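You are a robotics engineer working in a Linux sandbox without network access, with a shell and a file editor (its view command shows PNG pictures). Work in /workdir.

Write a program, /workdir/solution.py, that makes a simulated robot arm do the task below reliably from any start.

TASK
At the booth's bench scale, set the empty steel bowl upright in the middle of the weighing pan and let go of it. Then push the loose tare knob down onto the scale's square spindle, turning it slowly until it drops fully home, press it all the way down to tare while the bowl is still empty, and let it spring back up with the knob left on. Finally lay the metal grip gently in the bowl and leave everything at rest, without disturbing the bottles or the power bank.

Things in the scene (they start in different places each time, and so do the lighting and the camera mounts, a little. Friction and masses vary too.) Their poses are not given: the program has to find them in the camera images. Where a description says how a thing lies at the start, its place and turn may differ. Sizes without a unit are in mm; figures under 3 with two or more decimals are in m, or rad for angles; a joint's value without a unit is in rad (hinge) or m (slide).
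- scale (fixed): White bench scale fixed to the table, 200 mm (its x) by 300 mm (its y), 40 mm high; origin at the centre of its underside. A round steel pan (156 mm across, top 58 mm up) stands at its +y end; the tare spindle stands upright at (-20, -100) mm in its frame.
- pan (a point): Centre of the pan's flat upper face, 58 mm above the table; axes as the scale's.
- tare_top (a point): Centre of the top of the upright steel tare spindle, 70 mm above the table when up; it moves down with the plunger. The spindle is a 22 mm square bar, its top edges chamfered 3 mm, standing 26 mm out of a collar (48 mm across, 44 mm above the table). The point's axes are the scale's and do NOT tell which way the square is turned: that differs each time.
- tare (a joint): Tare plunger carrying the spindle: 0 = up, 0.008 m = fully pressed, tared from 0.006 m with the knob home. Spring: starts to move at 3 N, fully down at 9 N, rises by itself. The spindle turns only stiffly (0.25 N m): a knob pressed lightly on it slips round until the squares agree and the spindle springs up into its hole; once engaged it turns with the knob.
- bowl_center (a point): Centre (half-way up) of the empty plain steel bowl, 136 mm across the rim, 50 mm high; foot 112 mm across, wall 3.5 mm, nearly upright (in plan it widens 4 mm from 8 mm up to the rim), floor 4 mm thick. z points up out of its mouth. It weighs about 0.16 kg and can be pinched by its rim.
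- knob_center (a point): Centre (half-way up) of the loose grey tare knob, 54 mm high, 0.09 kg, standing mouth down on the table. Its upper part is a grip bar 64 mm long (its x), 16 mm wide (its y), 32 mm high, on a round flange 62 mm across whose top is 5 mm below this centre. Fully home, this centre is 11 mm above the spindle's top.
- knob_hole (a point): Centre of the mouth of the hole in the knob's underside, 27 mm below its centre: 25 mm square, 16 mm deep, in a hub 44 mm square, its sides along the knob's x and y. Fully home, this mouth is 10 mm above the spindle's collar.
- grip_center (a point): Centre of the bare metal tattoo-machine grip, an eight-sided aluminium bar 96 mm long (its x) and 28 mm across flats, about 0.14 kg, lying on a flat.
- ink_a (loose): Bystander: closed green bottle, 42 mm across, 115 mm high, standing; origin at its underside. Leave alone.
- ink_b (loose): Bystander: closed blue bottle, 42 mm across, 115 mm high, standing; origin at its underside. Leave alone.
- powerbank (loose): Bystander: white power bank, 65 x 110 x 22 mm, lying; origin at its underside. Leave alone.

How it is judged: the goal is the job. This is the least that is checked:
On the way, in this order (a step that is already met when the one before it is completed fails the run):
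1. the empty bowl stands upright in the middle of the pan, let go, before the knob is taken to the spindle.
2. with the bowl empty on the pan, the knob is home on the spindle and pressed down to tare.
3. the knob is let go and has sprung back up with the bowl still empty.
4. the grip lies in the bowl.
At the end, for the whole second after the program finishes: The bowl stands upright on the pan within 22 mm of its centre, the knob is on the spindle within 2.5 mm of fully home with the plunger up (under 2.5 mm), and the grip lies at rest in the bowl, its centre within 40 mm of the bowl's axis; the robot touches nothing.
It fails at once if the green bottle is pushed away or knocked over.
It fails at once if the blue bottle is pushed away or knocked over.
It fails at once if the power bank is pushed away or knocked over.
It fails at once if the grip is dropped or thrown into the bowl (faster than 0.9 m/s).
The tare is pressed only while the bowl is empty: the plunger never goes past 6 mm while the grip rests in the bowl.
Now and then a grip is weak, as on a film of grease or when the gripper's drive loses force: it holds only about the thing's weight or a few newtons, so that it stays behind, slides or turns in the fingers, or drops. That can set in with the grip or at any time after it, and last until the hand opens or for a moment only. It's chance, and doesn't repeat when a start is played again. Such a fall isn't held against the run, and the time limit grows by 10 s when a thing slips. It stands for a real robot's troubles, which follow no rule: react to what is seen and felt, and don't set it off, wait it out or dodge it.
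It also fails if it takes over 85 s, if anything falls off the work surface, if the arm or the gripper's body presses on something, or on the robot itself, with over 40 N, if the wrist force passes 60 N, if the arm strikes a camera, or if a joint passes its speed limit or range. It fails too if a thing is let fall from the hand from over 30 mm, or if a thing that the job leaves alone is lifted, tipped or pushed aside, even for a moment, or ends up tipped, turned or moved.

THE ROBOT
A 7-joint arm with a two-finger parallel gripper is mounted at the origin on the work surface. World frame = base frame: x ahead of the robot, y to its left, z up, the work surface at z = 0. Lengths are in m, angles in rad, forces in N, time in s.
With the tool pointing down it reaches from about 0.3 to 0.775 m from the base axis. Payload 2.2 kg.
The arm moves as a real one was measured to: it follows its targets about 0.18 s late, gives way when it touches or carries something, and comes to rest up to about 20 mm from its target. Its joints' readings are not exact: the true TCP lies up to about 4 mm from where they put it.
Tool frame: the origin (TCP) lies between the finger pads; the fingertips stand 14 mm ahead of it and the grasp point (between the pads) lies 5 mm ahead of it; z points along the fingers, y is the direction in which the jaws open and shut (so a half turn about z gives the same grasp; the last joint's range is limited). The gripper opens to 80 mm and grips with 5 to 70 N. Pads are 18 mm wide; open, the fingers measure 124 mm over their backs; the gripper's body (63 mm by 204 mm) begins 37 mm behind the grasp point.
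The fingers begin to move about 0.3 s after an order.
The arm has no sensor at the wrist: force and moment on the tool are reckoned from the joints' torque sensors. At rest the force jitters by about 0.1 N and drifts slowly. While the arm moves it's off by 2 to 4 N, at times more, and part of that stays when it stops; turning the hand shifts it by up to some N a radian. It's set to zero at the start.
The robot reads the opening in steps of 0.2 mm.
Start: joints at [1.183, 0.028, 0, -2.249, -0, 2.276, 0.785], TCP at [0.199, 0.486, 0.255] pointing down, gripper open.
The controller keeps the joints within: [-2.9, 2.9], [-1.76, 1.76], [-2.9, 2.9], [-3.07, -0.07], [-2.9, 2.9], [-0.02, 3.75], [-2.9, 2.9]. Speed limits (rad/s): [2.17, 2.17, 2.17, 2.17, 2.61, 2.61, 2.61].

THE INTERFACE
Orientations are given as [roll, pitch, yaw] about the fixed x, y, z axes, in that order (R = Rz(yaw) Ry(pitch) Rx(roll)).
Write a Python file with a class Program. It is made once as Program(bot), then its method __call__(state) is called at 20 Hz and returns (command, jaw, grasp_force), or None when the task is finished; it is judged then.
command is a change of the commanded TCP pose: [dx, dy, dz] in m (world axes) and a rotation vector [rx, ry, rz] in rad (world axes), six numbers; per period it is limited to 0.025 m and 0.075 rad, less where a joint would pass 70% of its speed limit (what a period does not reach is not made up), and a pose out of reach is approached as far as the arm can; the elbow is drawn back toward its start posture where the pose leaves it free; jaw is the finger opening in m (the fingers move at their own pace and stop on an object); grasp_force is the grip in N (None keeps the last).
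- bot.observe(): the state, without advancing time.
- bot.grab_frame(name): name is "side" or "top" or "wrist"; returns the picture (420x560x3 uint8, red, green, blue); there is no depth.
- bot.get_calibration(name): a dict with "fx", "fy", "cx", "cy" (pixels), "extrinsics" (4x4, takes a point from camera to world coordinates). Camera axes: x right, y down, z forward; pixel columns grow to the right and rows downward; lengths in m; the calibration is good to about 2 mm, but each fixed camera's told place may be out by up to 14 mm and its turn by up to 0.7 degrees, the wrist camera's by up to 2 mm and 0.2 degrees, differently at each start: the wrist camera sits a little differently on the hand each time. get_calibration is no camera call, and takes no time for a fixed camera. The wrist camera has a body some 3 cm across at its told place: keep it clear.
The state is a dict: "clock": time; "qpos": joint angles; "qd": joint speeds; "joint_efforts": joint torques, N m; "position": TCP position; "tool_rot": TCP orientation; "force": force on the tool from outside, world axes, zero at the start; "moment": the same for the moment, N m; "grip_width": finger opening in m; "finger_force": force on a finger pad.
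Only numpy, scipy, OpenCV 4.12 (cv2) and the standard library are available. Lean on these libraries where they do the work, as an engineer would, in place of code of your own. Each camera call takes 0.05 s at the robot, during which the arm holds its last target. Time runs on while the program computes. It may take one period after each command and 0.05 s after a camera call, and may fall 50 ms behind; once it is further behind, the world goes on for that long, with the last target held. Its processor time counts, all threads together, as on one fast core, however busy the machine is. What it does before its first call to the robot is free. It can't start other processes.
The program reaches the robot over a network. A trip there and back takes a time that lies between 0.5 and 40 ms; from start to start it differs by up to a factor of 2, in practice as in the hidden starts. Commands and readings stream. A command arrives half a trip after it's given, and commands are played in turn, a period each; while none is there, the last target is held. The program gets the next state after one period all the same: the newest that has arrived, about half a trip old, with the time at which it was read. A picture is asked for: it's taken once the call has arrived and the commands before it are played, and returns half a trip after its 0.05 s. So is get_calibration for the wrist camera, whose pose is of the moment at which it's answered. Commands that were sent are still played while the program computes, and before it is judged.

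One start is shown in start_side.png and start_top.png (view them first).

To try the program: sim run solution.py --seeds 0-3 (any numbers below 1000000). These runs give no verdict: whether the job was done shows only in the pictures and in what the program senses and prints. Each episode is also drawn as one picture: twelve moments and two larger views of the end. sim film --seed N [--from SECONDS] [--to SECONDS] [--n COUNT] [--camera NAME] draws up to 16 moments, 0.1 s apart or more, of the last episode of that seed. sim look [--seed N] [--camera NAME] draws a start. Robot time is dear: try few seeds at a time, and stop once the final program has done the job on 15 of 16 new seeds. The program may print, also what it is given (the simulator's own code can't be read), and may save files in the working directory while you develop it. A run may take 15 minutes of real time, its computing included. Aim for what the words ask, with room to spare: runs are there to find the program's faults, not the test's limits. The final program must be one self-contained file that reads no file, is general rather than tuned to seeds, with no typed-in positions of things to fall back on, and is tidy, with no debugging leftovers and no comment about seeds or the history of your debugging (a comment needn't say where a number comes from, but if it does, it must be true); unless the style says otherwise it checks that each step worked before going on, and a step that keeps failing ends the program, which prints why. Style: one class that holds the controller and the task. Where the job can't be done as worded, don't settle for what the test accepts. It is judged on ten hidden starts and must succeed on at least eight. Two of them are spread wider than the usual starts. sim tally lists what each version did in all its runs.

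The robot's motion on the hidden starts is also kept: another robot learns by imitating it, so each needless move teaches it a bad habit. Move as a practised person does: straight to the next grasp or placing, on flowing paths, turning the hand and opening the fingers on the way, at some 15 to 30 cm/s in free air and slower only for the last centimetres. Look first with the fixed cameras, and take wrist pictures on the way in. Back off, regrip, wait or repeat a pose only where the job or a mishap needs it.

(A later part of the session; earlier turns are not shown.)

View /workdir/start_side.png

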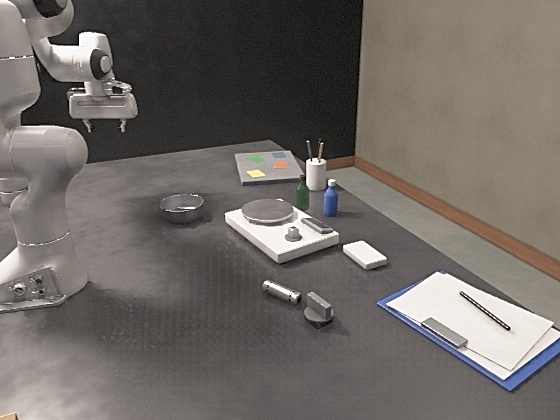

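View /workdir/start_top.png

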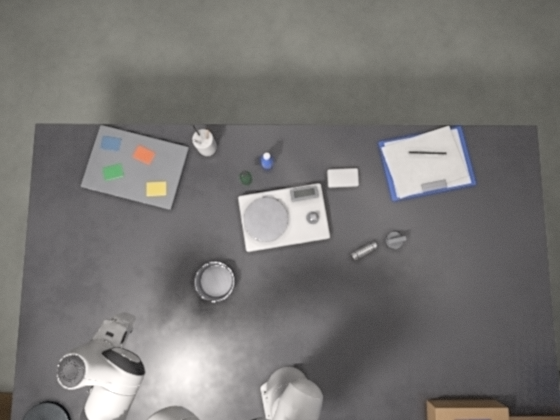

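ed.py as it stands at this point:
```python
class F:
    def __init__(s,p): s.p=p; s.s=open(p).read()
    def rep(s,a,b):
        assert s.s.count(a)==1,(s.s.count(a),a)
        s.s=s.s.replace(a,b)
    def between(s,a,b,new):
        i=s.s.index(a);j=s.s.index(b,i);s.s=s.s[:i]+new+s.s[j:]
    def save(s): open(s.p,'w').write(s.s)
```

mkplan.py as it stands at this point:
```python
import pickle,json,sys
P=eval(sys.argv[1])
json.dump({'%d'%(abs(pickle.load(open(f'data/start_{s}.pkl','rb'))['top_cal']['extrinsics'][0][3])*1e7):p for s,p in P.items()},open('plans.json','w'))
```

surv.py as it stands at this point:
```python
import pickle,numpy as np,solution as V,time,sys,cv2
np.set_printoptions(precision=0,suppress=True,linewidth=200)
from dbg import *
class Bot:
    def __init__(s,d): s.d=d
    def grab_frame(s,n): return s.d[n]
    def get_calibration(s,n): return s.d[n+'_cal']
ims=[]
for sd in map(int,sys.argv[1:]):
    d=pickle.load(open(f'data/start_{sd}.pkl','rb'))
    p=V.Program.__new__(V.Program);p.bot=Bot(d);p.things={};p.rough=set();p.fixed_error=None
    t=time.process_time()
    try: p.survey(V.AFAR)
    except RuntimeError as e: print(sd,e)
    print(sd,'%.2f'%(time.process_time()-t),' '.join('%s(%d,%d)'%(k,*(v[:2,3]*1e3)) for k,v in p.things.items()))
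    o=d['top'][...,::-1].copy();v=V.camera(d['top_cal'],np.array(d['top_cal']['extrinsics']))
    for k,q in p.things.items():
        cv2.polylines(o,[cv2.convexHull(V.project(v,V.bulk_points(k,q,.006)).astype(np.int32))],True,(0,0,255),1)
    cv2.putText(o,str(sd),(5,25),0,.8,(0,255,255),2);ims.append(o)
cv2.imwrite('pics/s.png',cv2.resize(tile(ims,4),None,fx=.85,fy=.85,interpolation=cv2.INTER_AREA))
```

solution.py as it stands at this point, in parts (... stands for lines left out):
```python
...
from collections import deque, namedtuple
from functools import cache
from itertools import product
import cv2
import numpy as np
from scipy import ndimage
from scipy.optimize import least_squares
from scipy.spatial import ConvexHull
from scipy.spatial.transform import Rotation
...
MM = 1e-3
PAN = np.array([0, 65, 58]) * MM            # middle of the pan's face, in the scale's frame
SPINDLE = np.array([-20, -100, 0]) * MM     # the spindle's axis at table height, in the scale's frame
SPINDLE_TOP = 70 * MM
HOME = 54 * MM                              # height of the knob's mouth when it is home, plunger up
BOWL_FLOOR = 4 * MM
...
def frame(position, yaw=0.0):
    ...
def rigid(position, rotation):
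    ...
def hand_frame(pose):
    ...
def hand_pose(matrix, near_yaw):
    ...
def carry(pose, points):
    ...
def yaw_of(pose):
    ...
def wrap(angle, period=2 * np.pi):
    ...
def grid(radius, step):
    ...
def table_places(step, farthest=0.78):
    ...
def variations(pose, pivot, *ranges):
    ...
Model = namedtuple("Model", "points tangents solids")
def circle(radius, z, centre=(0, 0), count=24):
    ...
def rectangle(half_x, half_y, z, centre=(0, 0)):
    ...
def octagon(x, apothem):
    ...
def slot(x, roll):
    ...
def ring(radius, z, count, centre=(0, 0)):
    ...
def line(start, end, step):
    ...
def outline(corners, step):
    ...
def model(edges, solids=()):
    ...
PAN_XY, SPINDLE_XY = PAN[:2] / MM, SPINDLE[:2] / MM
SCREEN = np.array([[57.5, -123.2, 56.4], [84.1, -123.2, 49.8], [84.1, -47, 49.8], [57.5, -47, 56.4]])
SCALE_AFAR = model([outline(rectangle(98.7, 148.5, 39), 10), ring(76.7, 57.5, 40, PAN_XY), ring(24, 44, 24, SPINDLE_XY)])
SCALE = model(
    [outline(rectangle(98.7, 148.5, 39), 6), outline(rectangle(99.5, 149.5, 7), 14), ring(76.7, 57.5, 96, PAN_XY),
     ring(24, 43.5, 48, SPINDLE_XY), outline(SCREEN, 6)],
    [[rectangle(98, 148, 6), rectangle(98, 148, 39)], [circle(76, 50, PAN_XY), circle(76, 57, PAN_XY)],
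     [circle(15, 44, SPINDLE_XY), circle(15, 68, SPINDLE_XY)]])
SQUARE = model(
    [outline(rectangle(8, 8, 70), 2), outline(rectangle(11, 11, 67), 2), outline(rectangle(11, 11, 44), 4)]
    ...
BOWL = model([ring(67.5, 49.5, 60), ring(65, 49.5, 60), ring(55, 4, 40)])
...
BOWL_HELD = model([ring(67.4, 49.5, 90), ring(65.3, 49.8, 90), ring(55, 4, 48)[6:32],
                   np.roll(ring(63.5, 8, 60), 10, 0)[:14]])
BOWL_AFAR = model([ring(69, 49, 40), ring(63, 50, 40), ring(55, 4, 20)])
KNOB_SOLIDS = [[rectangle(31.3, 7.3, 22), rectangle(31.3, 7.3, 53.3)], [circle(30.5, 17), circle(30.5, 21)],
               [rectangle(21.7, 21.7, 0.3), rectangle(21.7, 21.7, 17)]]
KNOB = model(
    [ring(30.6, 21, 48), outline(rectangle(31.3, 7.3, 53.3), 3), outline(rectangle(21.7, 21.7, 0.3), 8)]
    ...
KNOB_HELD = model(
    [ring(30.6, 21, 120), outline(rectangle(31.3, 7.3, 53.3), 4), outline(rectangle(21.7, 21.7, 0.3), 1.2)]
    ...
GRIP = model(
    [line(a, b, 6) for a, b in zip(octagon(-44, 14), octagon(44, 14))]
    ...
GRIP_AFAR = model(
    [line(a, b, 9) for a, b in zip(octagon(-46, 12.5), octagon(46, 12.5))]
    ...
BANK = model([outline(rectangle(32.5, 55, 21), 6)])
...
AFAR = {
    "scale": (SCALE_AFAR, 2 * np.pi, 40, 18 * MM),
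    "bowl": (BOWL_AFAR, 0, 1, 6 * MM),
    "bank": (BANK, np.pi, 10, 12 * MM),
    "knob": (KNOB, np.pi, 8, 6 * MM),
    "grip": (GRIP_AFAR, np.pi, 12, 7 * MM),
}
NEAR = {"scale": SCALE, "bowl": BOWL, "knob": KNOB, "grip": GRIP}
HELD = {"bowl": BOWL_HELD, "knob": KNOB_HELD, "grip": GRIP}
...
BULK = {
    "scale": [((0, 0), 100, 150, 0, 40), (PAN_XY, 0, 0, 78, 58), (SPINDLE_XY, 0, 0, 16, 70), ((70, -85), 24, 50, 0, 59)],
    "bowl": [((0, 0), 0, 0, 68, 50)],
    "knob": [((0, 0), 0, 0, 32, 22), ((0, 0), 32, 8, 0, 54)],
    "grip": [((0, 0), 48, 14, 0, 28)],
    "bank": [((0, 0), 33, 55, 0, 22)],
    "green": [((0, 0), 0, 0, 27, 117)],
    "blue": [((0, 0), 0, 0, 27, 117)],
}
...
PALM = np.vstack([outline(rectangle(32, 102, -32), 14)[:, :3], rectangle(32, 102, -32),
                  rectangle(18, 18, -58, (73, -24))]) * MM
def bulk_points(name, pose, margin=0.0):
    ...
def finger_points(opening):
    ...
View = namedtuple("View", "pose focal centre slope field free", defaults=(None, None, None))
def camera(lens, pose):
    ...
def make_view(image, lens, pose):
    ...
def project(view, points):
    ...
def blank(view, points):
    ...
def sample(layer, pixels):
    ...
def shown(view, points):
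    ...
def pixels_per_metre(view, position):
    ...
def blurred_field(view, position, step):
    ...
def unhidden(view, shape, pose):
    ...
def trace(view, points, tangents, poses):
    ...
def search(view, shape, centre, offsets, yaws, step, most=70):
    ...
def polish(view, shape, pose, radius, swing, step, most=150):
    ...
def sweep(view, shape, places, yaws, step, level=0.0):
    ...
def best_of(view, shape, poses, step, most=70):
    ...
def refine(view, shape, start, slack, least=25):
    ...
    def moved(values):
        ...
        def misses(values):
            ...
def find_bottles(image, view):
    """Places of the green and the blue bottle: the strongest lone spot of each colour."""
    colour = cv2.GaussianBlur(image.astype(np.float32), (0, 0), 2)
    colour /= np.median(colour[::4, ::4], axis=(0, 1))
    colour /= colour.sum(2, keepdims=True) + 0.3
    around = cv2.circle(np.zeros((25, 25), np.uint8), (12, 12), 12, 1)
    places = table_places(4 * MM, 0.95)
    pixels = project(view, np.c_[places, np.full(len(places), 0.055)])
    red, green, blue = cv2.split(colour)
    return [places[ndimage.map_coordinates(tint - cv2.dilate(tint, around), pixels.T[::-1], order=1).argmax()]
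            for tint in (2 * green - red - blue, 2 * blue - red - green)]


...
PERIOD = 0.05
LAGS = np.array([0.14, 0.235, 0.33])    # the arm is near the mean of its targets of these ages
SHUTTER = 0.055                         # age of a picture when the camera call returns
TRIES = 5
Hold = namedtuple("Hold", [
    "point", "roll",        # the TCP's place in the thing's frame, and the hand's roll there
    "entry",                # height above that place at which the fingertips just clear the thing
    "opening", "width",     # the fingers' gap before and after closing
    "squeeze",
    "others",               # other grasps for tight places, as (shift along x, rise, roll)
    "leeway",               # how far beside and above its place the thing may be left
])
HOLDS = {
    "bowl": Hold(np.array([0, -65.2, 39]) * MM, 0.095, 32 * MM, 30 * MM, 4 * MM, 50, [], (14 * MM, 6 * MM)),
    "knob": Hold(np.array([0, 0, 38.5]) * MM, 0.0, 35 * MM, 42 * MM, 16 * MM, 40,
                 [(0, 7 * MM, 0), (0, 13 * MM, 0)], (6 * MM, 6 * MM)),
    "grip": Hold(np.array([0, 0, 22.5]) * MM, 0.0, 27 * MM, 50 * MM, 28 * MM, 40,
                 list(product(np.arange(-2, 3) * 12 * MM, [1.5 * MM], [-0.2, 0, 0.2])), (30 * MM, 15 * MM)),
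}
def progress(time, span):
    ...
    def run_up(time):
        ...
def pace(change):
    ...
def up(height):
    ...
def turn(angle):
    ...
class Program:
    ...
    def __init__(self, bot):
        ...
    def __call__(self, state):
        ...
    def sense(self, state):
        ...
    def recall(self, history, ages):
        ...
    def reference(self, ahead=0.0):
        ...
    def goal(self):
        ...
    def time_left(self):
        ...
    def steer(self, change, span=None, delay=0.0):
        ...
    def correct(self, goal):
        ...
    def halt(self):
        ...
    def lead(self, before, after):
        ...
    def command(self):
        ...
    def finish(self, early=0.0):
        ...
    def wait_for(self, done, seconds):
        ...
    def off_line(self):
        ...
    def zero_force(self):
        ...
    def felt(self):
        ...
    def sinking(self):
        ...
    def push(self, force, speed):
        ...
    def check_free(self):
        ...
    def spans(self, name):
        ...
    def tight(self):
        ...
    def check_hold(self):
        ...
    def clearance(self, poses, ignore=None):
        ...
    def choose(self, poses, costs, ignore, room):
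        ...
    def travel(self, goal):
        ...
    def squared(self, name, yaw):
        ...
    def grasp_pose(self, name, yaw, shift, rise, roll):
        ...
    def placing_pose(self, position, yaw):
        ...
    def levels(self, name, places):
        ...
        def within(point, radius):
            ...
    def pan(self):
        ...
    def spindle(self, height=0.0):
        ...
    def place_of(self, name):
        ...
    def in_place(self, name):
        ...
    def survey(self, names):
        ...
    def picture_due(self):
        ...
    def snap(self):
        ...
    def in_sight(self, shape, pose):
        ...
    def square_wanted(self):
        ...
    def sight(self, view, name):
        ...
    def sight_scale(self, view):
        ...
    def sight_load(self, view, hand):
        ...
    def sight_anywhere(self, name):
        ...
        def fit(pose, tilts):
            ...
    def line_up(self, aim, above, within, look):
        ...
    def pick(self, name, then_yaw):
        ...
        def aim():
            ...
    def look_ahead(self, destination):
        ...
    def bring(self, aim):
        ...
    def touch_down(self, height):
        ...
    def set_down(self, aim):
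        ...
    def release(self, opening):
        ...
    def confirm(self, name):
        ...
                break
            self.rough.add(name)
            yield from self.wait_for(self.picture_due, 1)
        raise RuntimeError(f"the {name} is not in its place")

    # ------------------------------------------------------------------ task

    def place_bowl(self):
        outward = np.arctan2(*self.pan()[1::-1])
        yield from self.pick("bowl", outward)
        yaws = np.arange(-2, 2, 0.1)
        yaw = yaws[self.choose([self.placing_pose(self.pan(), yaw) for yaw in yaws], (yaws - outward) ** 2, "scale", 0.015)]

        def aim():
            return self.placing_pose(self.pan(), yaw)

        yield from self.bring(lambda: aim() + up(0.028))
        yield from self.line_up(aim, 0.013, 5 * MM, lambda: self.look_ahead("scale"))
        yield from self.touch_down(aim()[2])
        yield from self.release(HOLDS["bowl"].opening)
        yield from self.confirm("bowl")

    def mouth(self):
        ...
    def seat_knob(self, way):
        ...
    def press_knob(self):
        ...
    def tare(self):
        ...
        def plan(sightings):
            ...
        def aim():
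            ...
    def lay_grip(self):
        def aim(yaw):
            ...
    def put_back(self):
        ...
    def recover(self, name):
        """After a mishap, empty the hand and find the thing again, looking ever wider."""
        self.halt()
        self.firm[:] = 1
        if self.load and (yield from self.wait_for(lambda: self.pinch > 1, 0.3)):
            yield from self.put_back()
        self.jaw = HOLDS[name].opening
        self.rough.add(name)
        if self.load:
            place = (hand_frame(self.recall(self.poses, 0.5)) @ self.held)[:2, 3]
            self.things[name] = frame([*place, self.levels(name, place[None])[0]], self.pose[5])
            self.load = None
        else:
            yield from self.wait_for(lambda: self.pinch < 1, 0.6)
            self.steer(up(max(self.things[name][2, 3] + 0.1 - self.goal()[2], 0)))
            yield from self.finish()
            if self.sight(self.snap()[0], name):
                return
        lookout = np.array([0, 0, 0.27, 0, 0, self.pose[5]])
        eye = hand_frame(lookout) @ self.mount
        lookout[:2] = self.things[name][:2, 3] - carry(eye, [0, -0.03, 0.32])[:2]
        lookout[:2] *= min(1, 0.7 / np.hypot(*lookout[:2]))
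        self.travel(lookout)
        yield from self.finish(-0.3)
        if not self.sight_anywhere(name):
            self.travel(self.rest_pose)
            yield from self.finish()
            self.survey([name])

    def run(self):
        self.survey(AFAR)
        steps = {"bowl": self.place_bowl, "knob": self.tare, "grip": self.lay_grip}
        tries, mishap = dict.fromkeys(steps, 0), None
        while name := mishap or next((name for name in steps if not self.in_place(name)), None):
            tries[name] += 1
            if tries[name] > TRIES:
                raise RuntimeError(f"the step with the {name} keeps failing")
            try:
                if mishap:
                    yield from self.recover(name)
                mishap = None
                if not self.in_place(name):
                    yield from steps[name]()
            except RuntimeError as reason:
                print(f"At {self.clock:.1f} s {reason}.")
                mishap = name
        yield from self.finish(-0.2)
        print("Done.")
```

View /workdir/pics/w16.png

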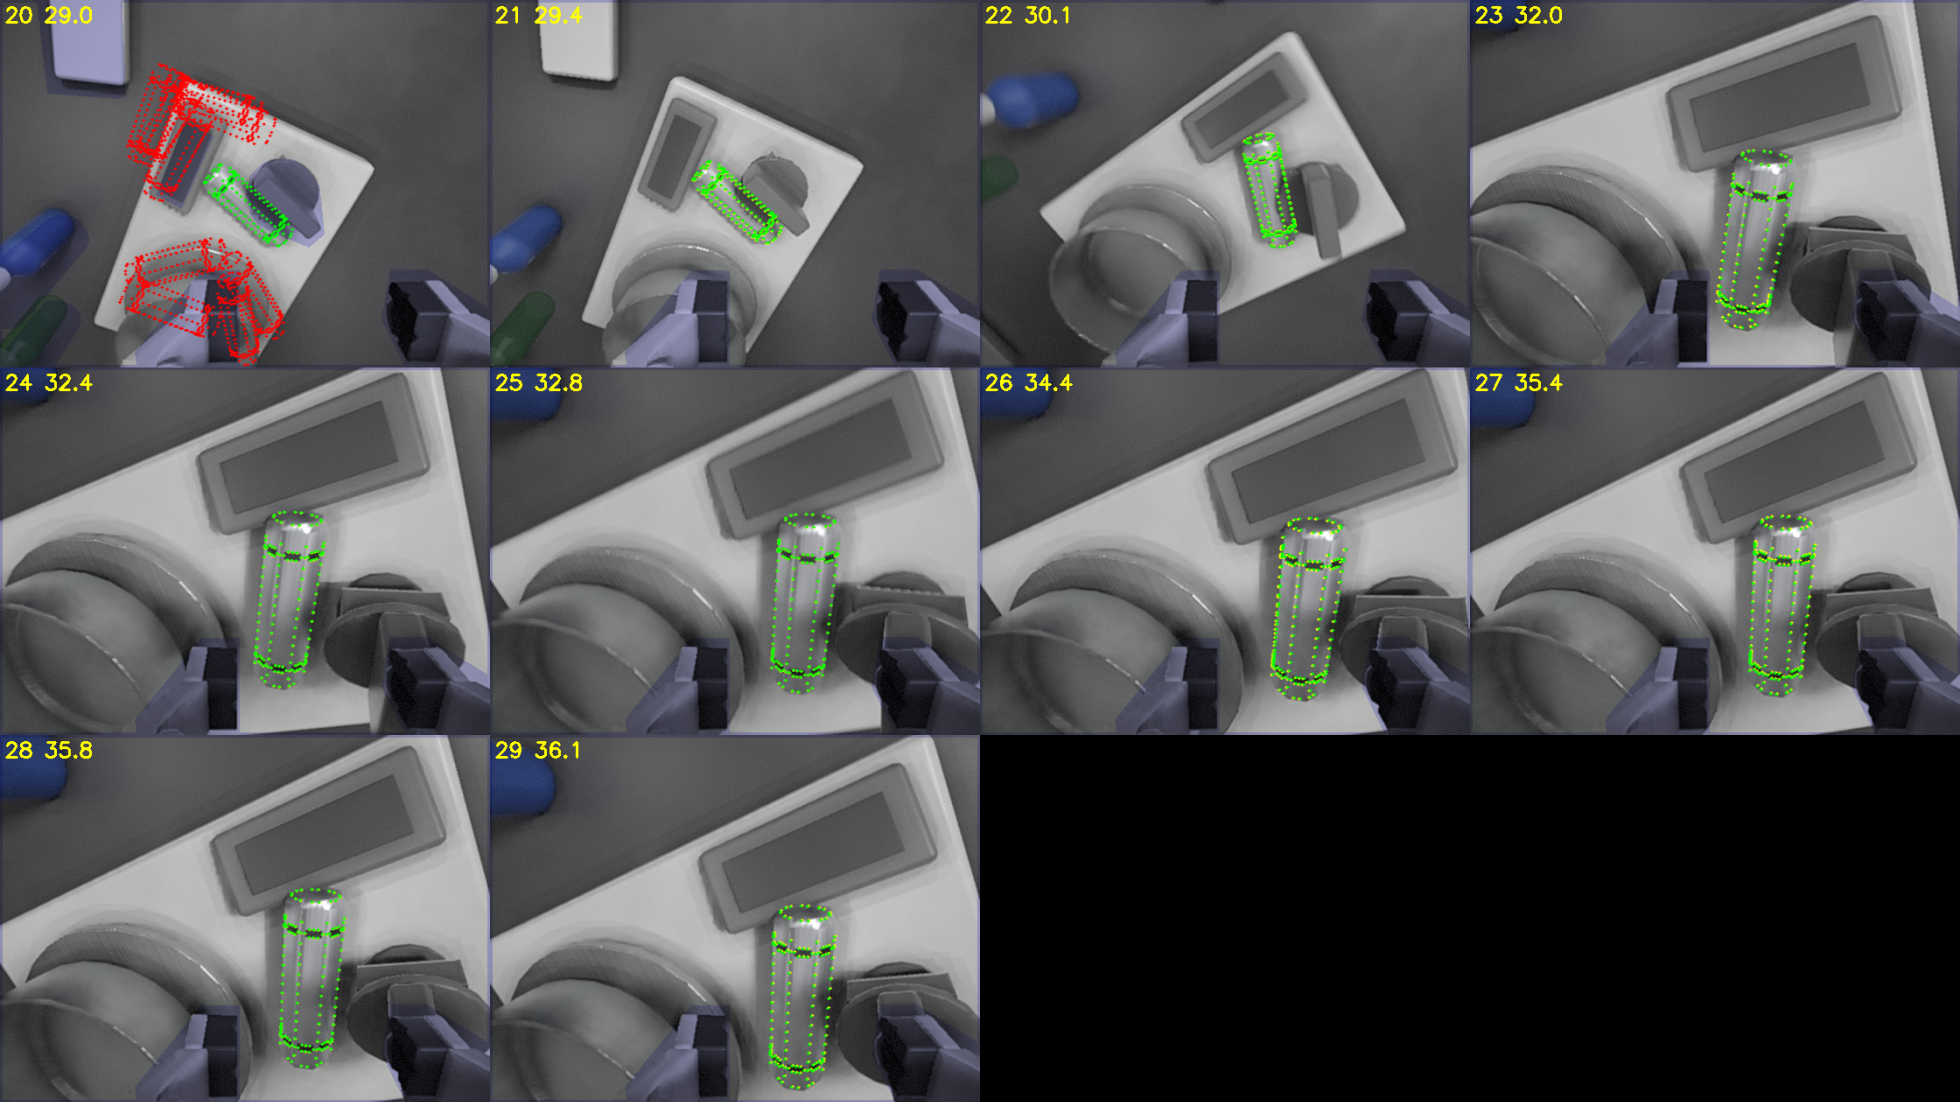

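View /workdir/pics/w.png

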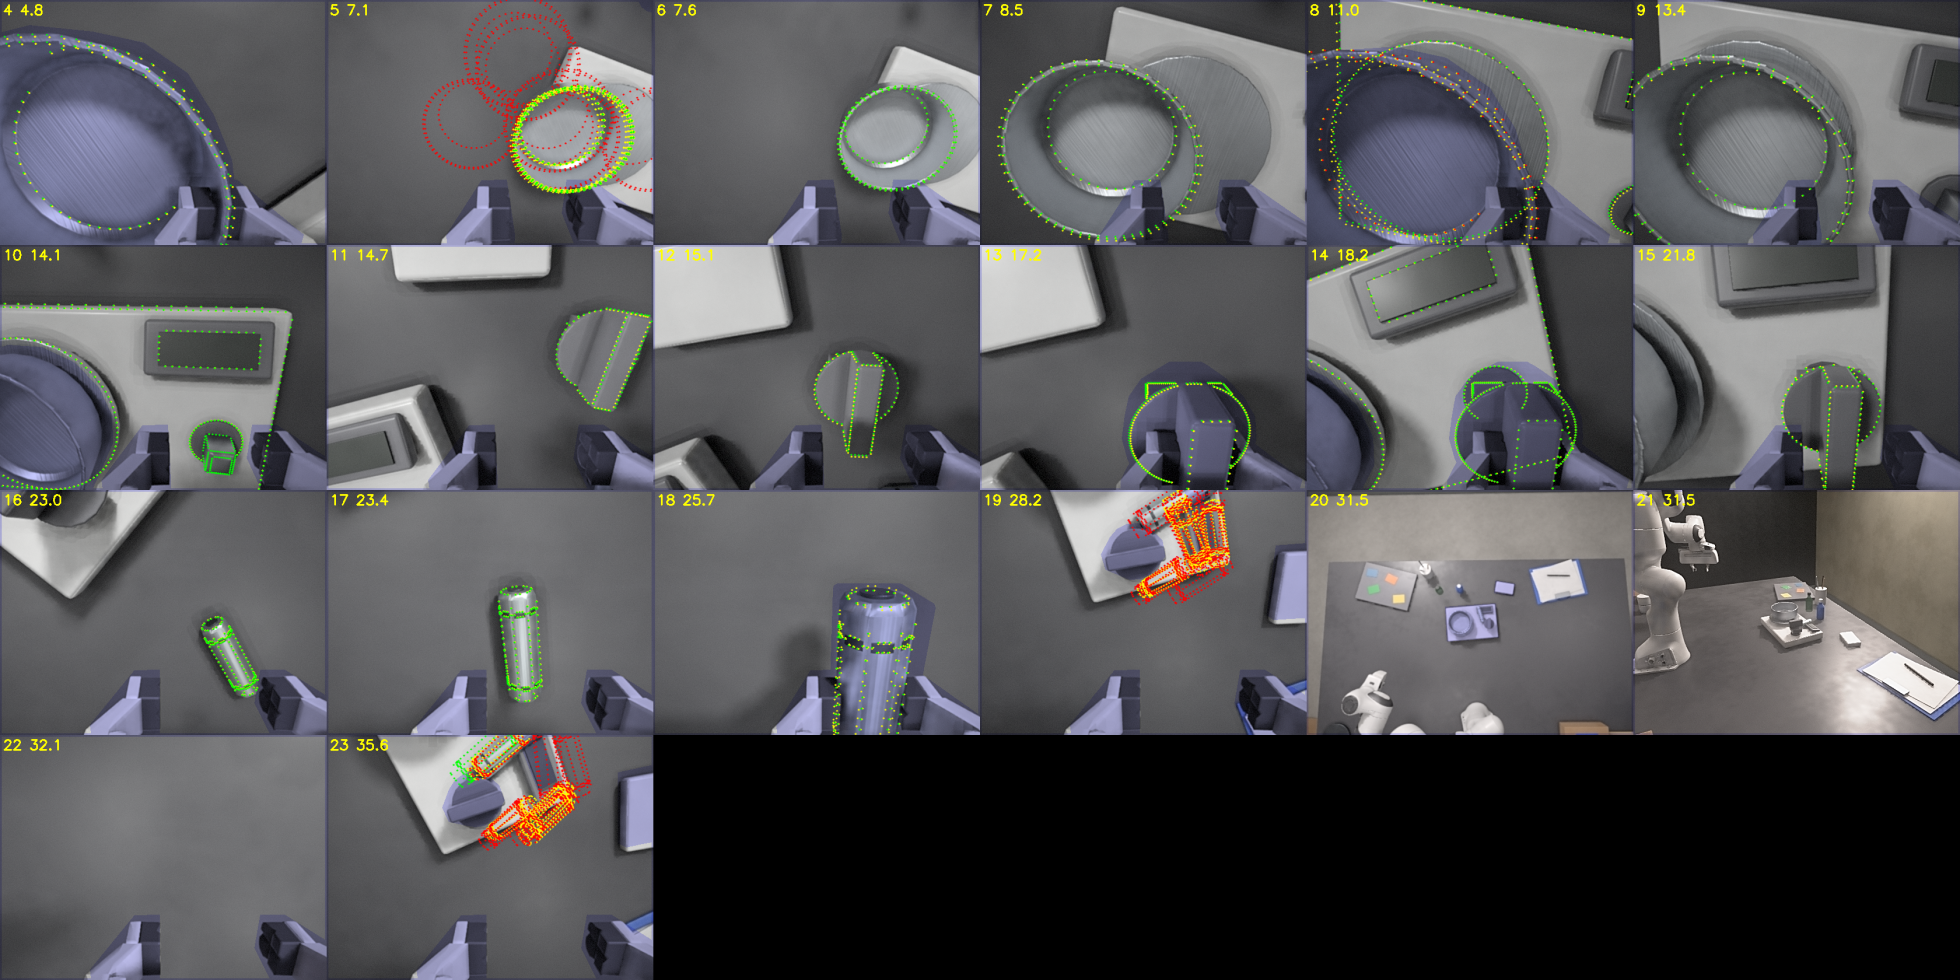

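```bash
cd /workdir && cat probe0.py; ls *.py | tr '\n' ' '
```

```text
import numpy as np, pickle
class Program:
    def __init__(s, bot):
        s.bot=bot
    def __call__(s, st):
        b=s.bot
        d={'state':st}
        for n in ('side','top','wrist'):
            d[n]=b.grab_frame(n); d[n+'_cal']=b.get_calibration(n)
        k='%d'%(abs(d['top_cal']['extrinsics'][0,3])*1e7)
        pickle.dump(d,open(f'data/tmp_{k}.pkl','wb'))
        print('ID',k)
        return None
an1.py an2.py bench.py ctl.py dbg.py dev.py drop.py ed.py ident.py ident2.py ident3.py ident4.py ident5.py ident6.py mkplan.py probe0.py probe1.py seat.py show.py solution.py summ.py surv.py t1.py t2.py t3.py t4.py t5.py vis.py wrap.py
```

```bash
cd /workdir && sim run probe0.py --seeds 24-55 > probe.log; python3 - <<'P'
import re,os
for s,k in re.findall(r'seed (\d+):(?:(?!seed \d+:).)*?ID (\d+)',open('probe.log').read(),re.S):
    if os.path.exists(f'data/tmp_{k}.pkl'): os.rename(f'data/tmp_{k}.pkl',f'data/start_{s}.pkl')
P
python3 surv.py $(seq 24 39); cp pics/s.png pics/s1.png; python3 surv.py $(seq 40 55)
```

View /workdir/pics/s1.png

View /workdir/pics/s.png

```text
24 0.89 green(708,212) blue(736,88) scale(446,97) bowl(399,342) bank(759,-191) knob(492,-389) grip(481,-213)
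25 0.98 green(724,612) blue(744,72) scale(572,-12) bowl(374,408) bank(746,-217) knob(631,-277) grip(502,-447)
26 0.95 green(744,256) blue(744,112) scale(516,-55) bowl(524,314) bank(712,-156) knob(454,-288) grip(330,-274)
27 0.96 green(792,156) blue(780,68) scale(630,74) bowl(416,325) bank(794,-194) knob(455,-484) grip(585,-333)
28 0.97 green(792,200) blue(724,152) scale(636,-37) bowl(384,500) bank(829,-209) knob(489,-303) grip(517,-416)
29 1.06 green(828,140) blue(752,52) scale(622,132) bowl(404,250) bank(744,-163) knob(401,-403) grip(516,-299)
30 1.09 green(728,608) blue(748,132) scale(555,-47) bowl(422,465) bank(746,-159) knob(643,-258) grip(517,-414)
31 1.06 green(760,176) blue(800,92) scale(604,-85) bowl(509,384) bank(779,-200) knob(562,-459) grip(356,-373)
32 1.05 green(756,196) blue(756,96) scale(593,97) bowl(509,380) bank(716,-145) knob(440,-394) grip(591,-225)
33 1.05 green(756,196) blue(768,56) scale(433,-21) bowl(518,459) bank(719,-153) knob(469,-370) grip(610,-330)
34 1.08 green(764,176) blue(740,64) scale(484,-5) bowl(424,382) bank(721,-110) knob(450,-315) grip(345,-450)
35 1.08 green(764,148) blue(780,68) scale(554,25) bowl(427,285) bank(759,-149) knob(502,-418) grip(459,-323)
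36 1.09 green(748,228) blue(712,72) scale(441,-14) bowl(576,339) bank(722,-200) knob(416,-262) grip(520,-455)
37 1.04 green(720,220) blue(720,92) scale(442,117) bowl(498,470) bank(762,-225) knob(540,-262) grip(424,-259)
38 1.08 green(780,224) blue(808,112) scale(663,10) bowl(543,486) bank(852,-197) knob(396,-431) grip(602,-253)
39 1.09 green(804,188) blue(784,48) scale(640,54) bowl(499,403) bank(798,-171) knob(473,-317) grip(363,-284)
40 1.07 green(732,604) blue(724,52) scale(453,-82) bowl(456,401) bank(710,-151) knob(311,-364) grip(499,-424)
41 1.06 green(744,216) blue(788,108) scale(516,6) bowl(416,433) bank(768,-134) knob(646,-279) grip(492,-261)
42 1.07 green(796,188) blue(804,116) scale(604,-13) bowl(439,384) bank(777,-227) knob(466,-411) grip(481,-292)
43 1.02 green(732,228) blue(748,120) scale(524,-41) bowl(416,397) bank(728,-108) knob(468,-342) grip(358,-422)
44 1.07 green(796,176) blue(796,64) scale(642,87) bowl(433,447) bank(769,-156) knob(500,-219) grip(593,-372)
45 1.07 green(788,164) blue(804,72) scale(544,-24) bowl(496,271) bank(741,-168) knob(361,-444) grip(549,-371)
46 1.08 green(740,196) blue(812,20) scale(677,-25) bowl(337,320) bank(884,-85) knob(576,-351) grip(416,-418)
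47 1.04 green(832,188) blue(804,56) scale(602,-10) bowl(460,402) bank(816,-111) knob(605,-362) grip(522,-206)
48 0.99 green(816,204) blue(756,72) scale(620,-102) bowl(510,266) bank(830,-229) knob(544,-482) grip(342,-417)
49 0.99 green(792,192) blue(764,40) scale(450,115) bowl(445,422) bank(788,-137) knob(594,-221) grip(446,-370)
50 0.95 green(732,604) blue(764,56) scale(424,34) bowl(403,351) bank(751,-191) knob(360,-343) grip(539,-294)
51 0.98 green(808,240) blue(824,-40) scale(680,19) bowl(395,315) bank(703,-224) knob(460,-187) grip(486,-448)
52 0.97 green(776,144) blue(756,68) scale(546,-5) bowl(543,328) bank(777,-196) knob(403,-310) grip(482,-394)
53 1.03 green(724,176) blue(756,76) scale(603,27) bowl(483,279) bank(802,-193) knob(490,-339) grip(588,-322)
54 1.00 green(748,216) blue(780,24) scale(491,87) bowl(499,497) bank(777,-152) knob(538,-287) grip(364,-455)
55 0.94 green(780,156) blue(836,4) scale(624,128) bowl(420,392) bank(754,-212) knob(308,-313) grip(475,-345)
```

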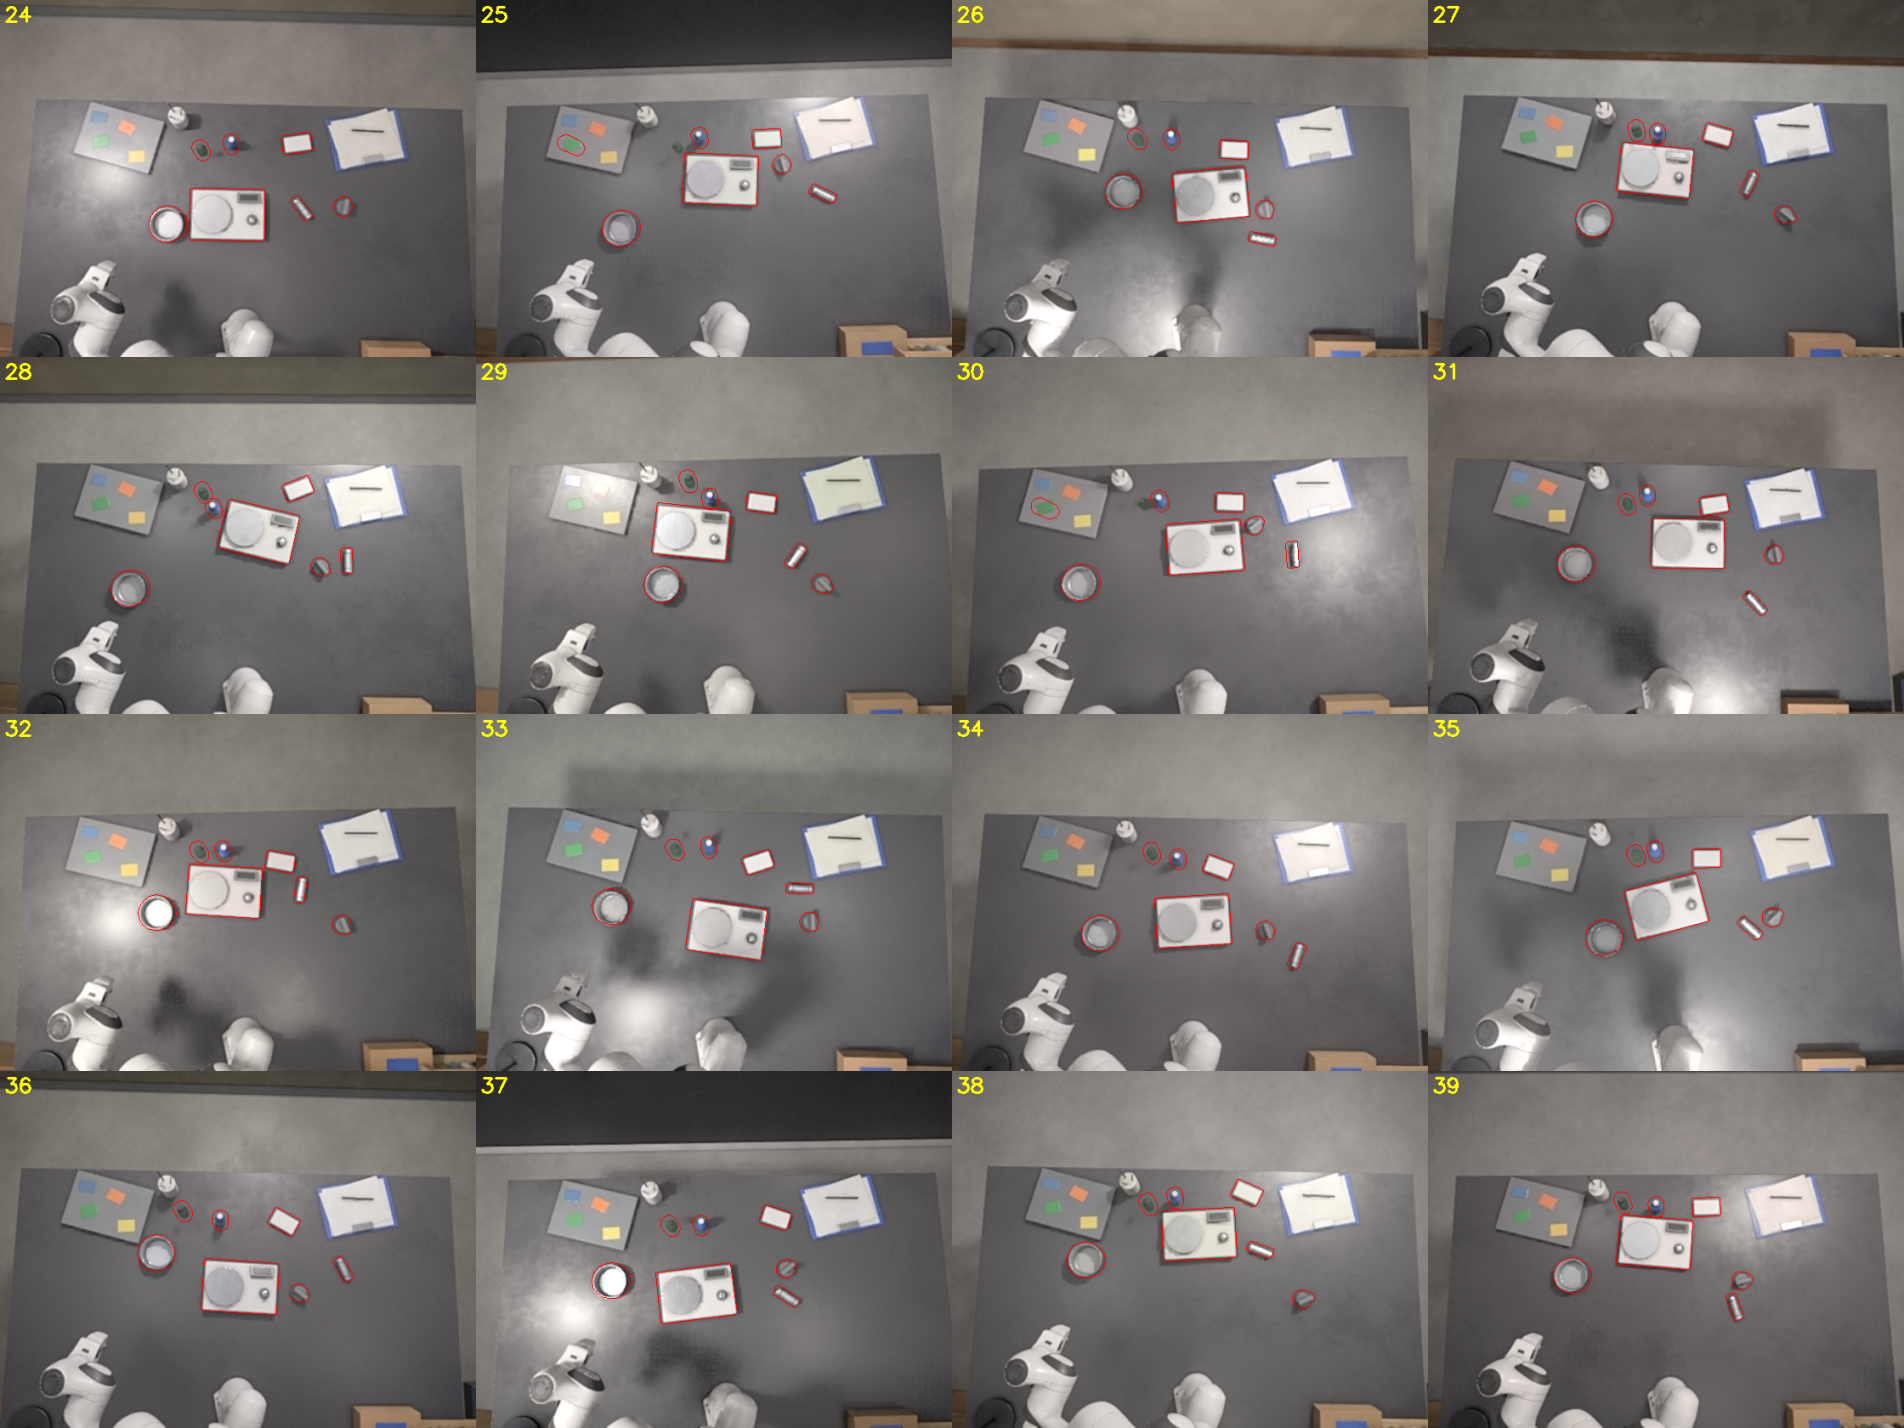

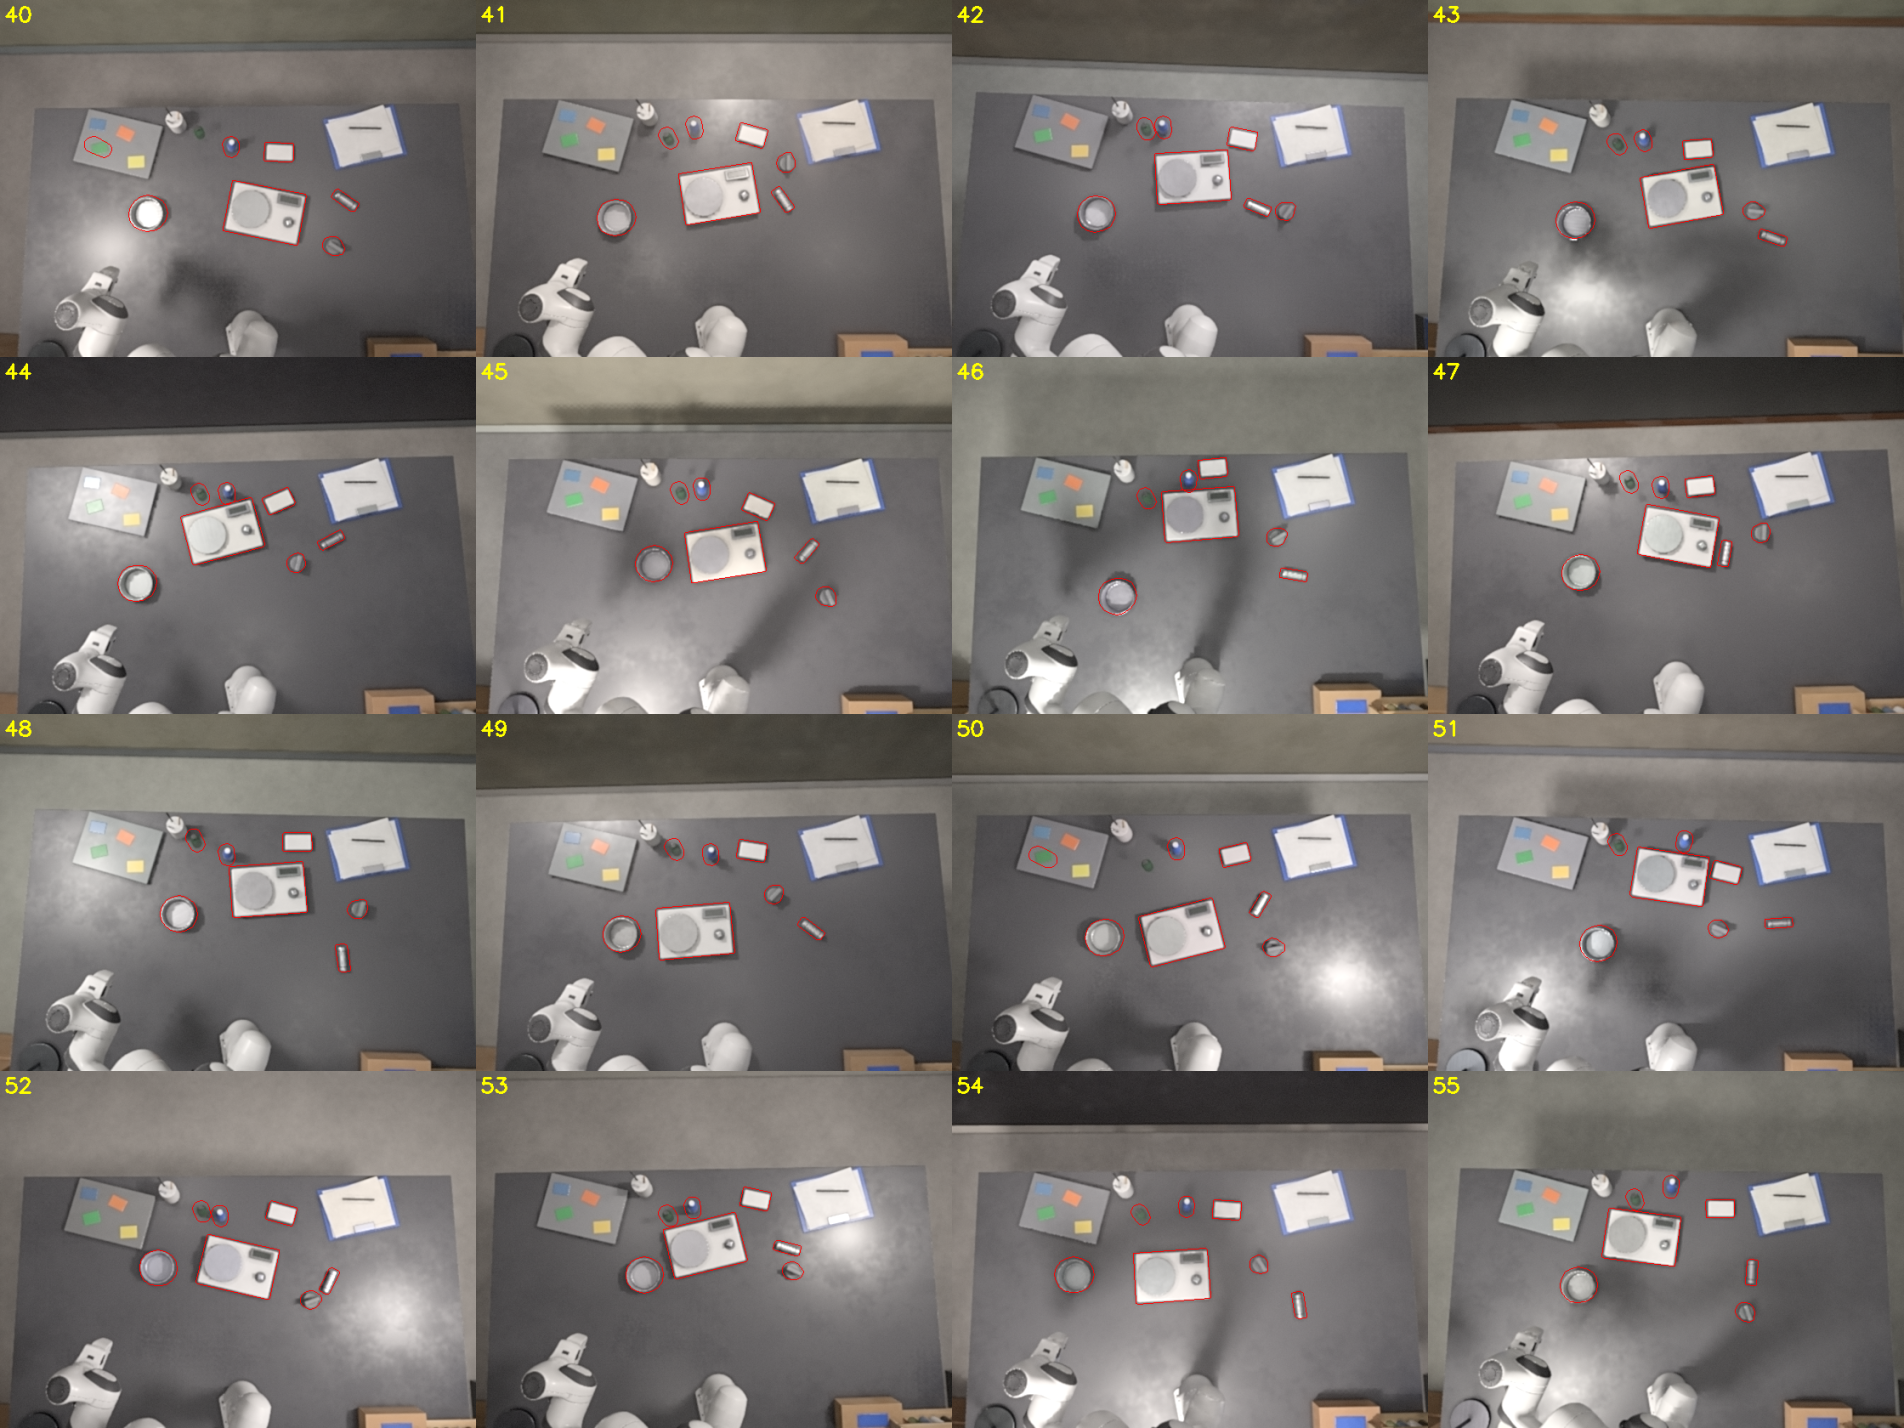

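```bash
cd /workdir && python3 - <<'E'
from ed import F
f=F('vis.py'); f.rep("table_places(4 * MM, 0.95)","table_places(4 * MM, 0.89)"); f.save()
f=F('ctl.py'); f.rep("self.recall(self.poses, 0.5)) @ self.held","self.recall(self.poses, 0.25)) @ self.held"); f.save()
E
cat vis.py ctl.py > solution.py
cat > lay.py <<'E'
import pickle,numpy as np,solution as V,os
from multiprocessing import Pool
class Bot:
    def __init__(s,d): s.d=d
    def grab_frame(s,n): return s.d[n]
    def get_calibration(s,n): return s.d[n+'_cal']
    def observe(s): return s.d['state']
def go(sd):
    d=pickle.load(open(f'data/start_{sd}.pkl','rb'));p=V.Program(Bot(d));p.survey(V.AFAR);return p.things
if __name__=='__main__':
    T=dict(zip(range(56),Pool(4).map(go,range(56))));pickle.dump(T,open('data/layouts.pkl','wb'))
    print([(s,(t['green'][:2,3]*1e3).round().tolist()) for s,t in T.items() if s in(25,30,40,50) or t['green'][1,3]>.3])
E
python3 lay.py
cat > plan.py <<'E'
import pickle,numpy as np,solution as V,sys
from lay import Bot
T=pickle.load(open('data/layouts.pkl','rb'))
class P(V.Program):
    # ideal arm and eyes
    def snap(s): s.picture_time=s.clock; return None,None
    def sight(s,v,n): return True
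    def sight_scale(s,v): s.square.append(np.exp(4j*s.sq)); return True
    def sight_load(s,v,h): pass
    def survey(s,n): pass
    def check_free(s): pass
    def touch_down(s,h):
        s.steer(V.up(h-s.goal()[2])); yield from s.finish()
    def seat_knob(s,way):
        s.steer(V.up(V.HOME-s.mouth()[2])+V.turn(way*.3)); yield from s.finish(); return True
    def press_knob(s):
        s.steer(V.up(-.008)); yield from s.finish(); return True
    def where(self):
        g, out = self.task, []
        while g is not None and getattr(g, 'gi_frame', None):
            out.append(g.gi_frame.f_code.co_name); g = g.gi_yieldfrom
        return out
for sd in (map(int,sys.argv[1:]) if sys.argv[1:] else T):
    d=pickle.load(open(f'data/start_{sd}.pkl','rb'));p=P(Bot(d));p.things={k:v.copy() for k,v in T[sd].items()};p.sq=sd*.77
    st=dict(d['state']);w=.08;worst={};by=1;G={};t0=st['clock'];reach=0
    while (r:=p(st)) is not None:
        q=p.recall(p.wanted,[.2]);W=p.where();name={'place_bowl':'bowl','tare':'knob','lay_grip':'grip'}.get(W[1],'')if len(W)>1 else ''
        tgt=max(r[1],V.HOLDS[name].width) if name else r[1];w+=np.clip(tgt-w,-.005,.005)
        st=dict(st,clock=st['clock']+.05,position=q[:3],tool_rot=q[3:]+[np.pi,0,0],grip_width=w,finger_force=r[2]*(r[1]==0 and abs(w-tgt)<1e-4))
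        if not name: continue
        keep=p.things;reach=max(reach,np.hypot(*q[:2]))
        for o in keep:
            if o==name or (p.load and (o=='scale' or o=='bowl') and np.hypot(*((V.hand_frame(q)@p.held)[:2,3]-p.place_of(name)[:2]))<.01):continue
            if not p.load and 'pick' not in W and o in('scale','bowl'): continue
            p.things={o:keep[o]};j=p.jaw;p.jaw=w;c=p.clearance(q[None],'x')[0];p.things=keep;p.jaw=j
            key=(name,W[2],o);worst[key]=min(worst.get(key,1),c)
        if p.load and name not in G: G[name]=np.degrees(q[3:]).round().astype(int).tolist()
    print(sd,'%.1f'%(st['clock']-t0),'r%.2f'%reach,' '.join('%s/%s/%s:%d'%(*k,v*1e3) for k,v in worst.items() if v<(.02 if k[2] in('green','blue') else .009)),G['grip'] if G.get('grip',[0])[0] else '')
E
python3 plan.py 2>&1 | grep -v Done
```

```text
[(25, [708.0, 164.0]), (30, [740.0, 200.0]), (40, [788.0, 188.0]), (50, [696.0, 176.0])]
0 19.9 r0.71 knob/pick/bowl:8 
1 21.1 r0.65 knob/pick/bowl:8 
2 20.4 r0.66 knob/pick/bowl:8 
3 20.1 r0.68 knob/pick/bowl:8 
4 20.9 r0.67 knob/pick/bowl:8 
5 21.0 r0.68 knob/pick/bowl:8 grip/set_down/blue:11 grip/release/blue:11 grip/confirm/blue:11 
6 21.5 r0.64 knob/pick/bowl:8 
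7 20.9 r0.69 knob/pick/bowl:8 
8 22.6 r0.69 knob/pick/bowl:8 
9 19.5 r0.67 knob/pick/bowl:8 
10 21.0 r0.65 knob/pick/bowl:8 
11 22.0 r0.64 knob/pick/bowl:8 
12 20.4 r0.69 knob/pick/bowl:8 
13 19.2 r0.70 knob/pick/bowl:8 
14 18.9 r0.64 knob/pick/bowl:8 
15 19.3 r0.64 knob/pick/bowl:8 
16 20.2 r0.64 knob/pick/bowl:8 
17 20.9 r0.62 knob/pick/bowl:8 
18 21.8 r0.66 knob/pick/bowl:8 
19 21.5 r0.71 knob/pick/bowl:8 
20 21.8 r0.64 knob/pick/bowl:8 
21 22.3 r0.71 knob/pick/bowl:8 
22 19.7 r0.71 knob/pick/bowl:8 
23 20.2 r0.70 knob/pick/bowl:8 grip/set_down/green:15 grip/release/green:15 grip/confirm/green:15 
24 20.0 r0.63 knob/pick/bowl:8 
25 19.7 r0.69 knob/pick/bowl:8 
26 19.2 r0.62 knob/pick/bowl:8 
27 21.6 r0.67 knob/pick/bowl:8 
28 20.1 r0.66 knob/pick/bowl:8 
29 21.8 r0.66 bowl/touch_down/blue:15 bowl/release/blue:15 bowl/confirm/blue:15 knob/pick/bowl:8 
30 19.4 r0.69 knob/pick/bowl:8 
31 20.7 r0.73 knob/pick/bowl:8 
32 20.6 r0.66 knob/pick/bowl:8 
33 20.5 r0.69 knob/pick/bowl:8 
34 20.2 r0.57 knob/pick/bowl:8 
35 20.3 r0.65 knob/pick/bowl:8 
36 20.4 r0.69 knob/pick/bowl:8 
37 20.3 r0.69 knob/pick/bowl:8 
38 21.8 r0.72 knob/pick/bowl:8 
39 21.1 r0.66 knob/pick/bowl:8 
40 19.9 r0.66 knob/pick/bowl:8 
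41 18.9 r0.70 knob/pick/bowl:8 
42 20.7 r0.62 knob/pick/bowl:8 
43 20.3 r0.58 knob/pick/bowl:8 
44 20.5 r0.70 knob/pick/bowl:8 
45 20.5 r0.66 knob/pick/bowl:8 
46 20.7 r0.68 knob/pick/bowl:8 grip/set_down/blue:11 grip/release/blue:11 grip/confirm/blue:11 
47 18.9 r0.71 knob/pick/bowl:8 grip/pick/scale:5 grip/pick/knob:-1 grip/bring/scale:5 grip/bring/knob:-1 [11, 0, -12]
48 20.8 r0.73 knob/pick/bowl:8 
49 20.5 r0.63 knob/pick/bowl:8 
50 19.7 r0.61 knob/pick/bowl:8 
51 20.7 r0.70 knob/pick/bowl:8 
52 20.2 r0.64 knob/pick/bowl:8 
53 20.4 r0.67 knob/pick/bowl:8 
54 21.7 r0.70 knob/pick/bowl:8 
55 21.9 r0.66 knob/pick/bowl:8
```

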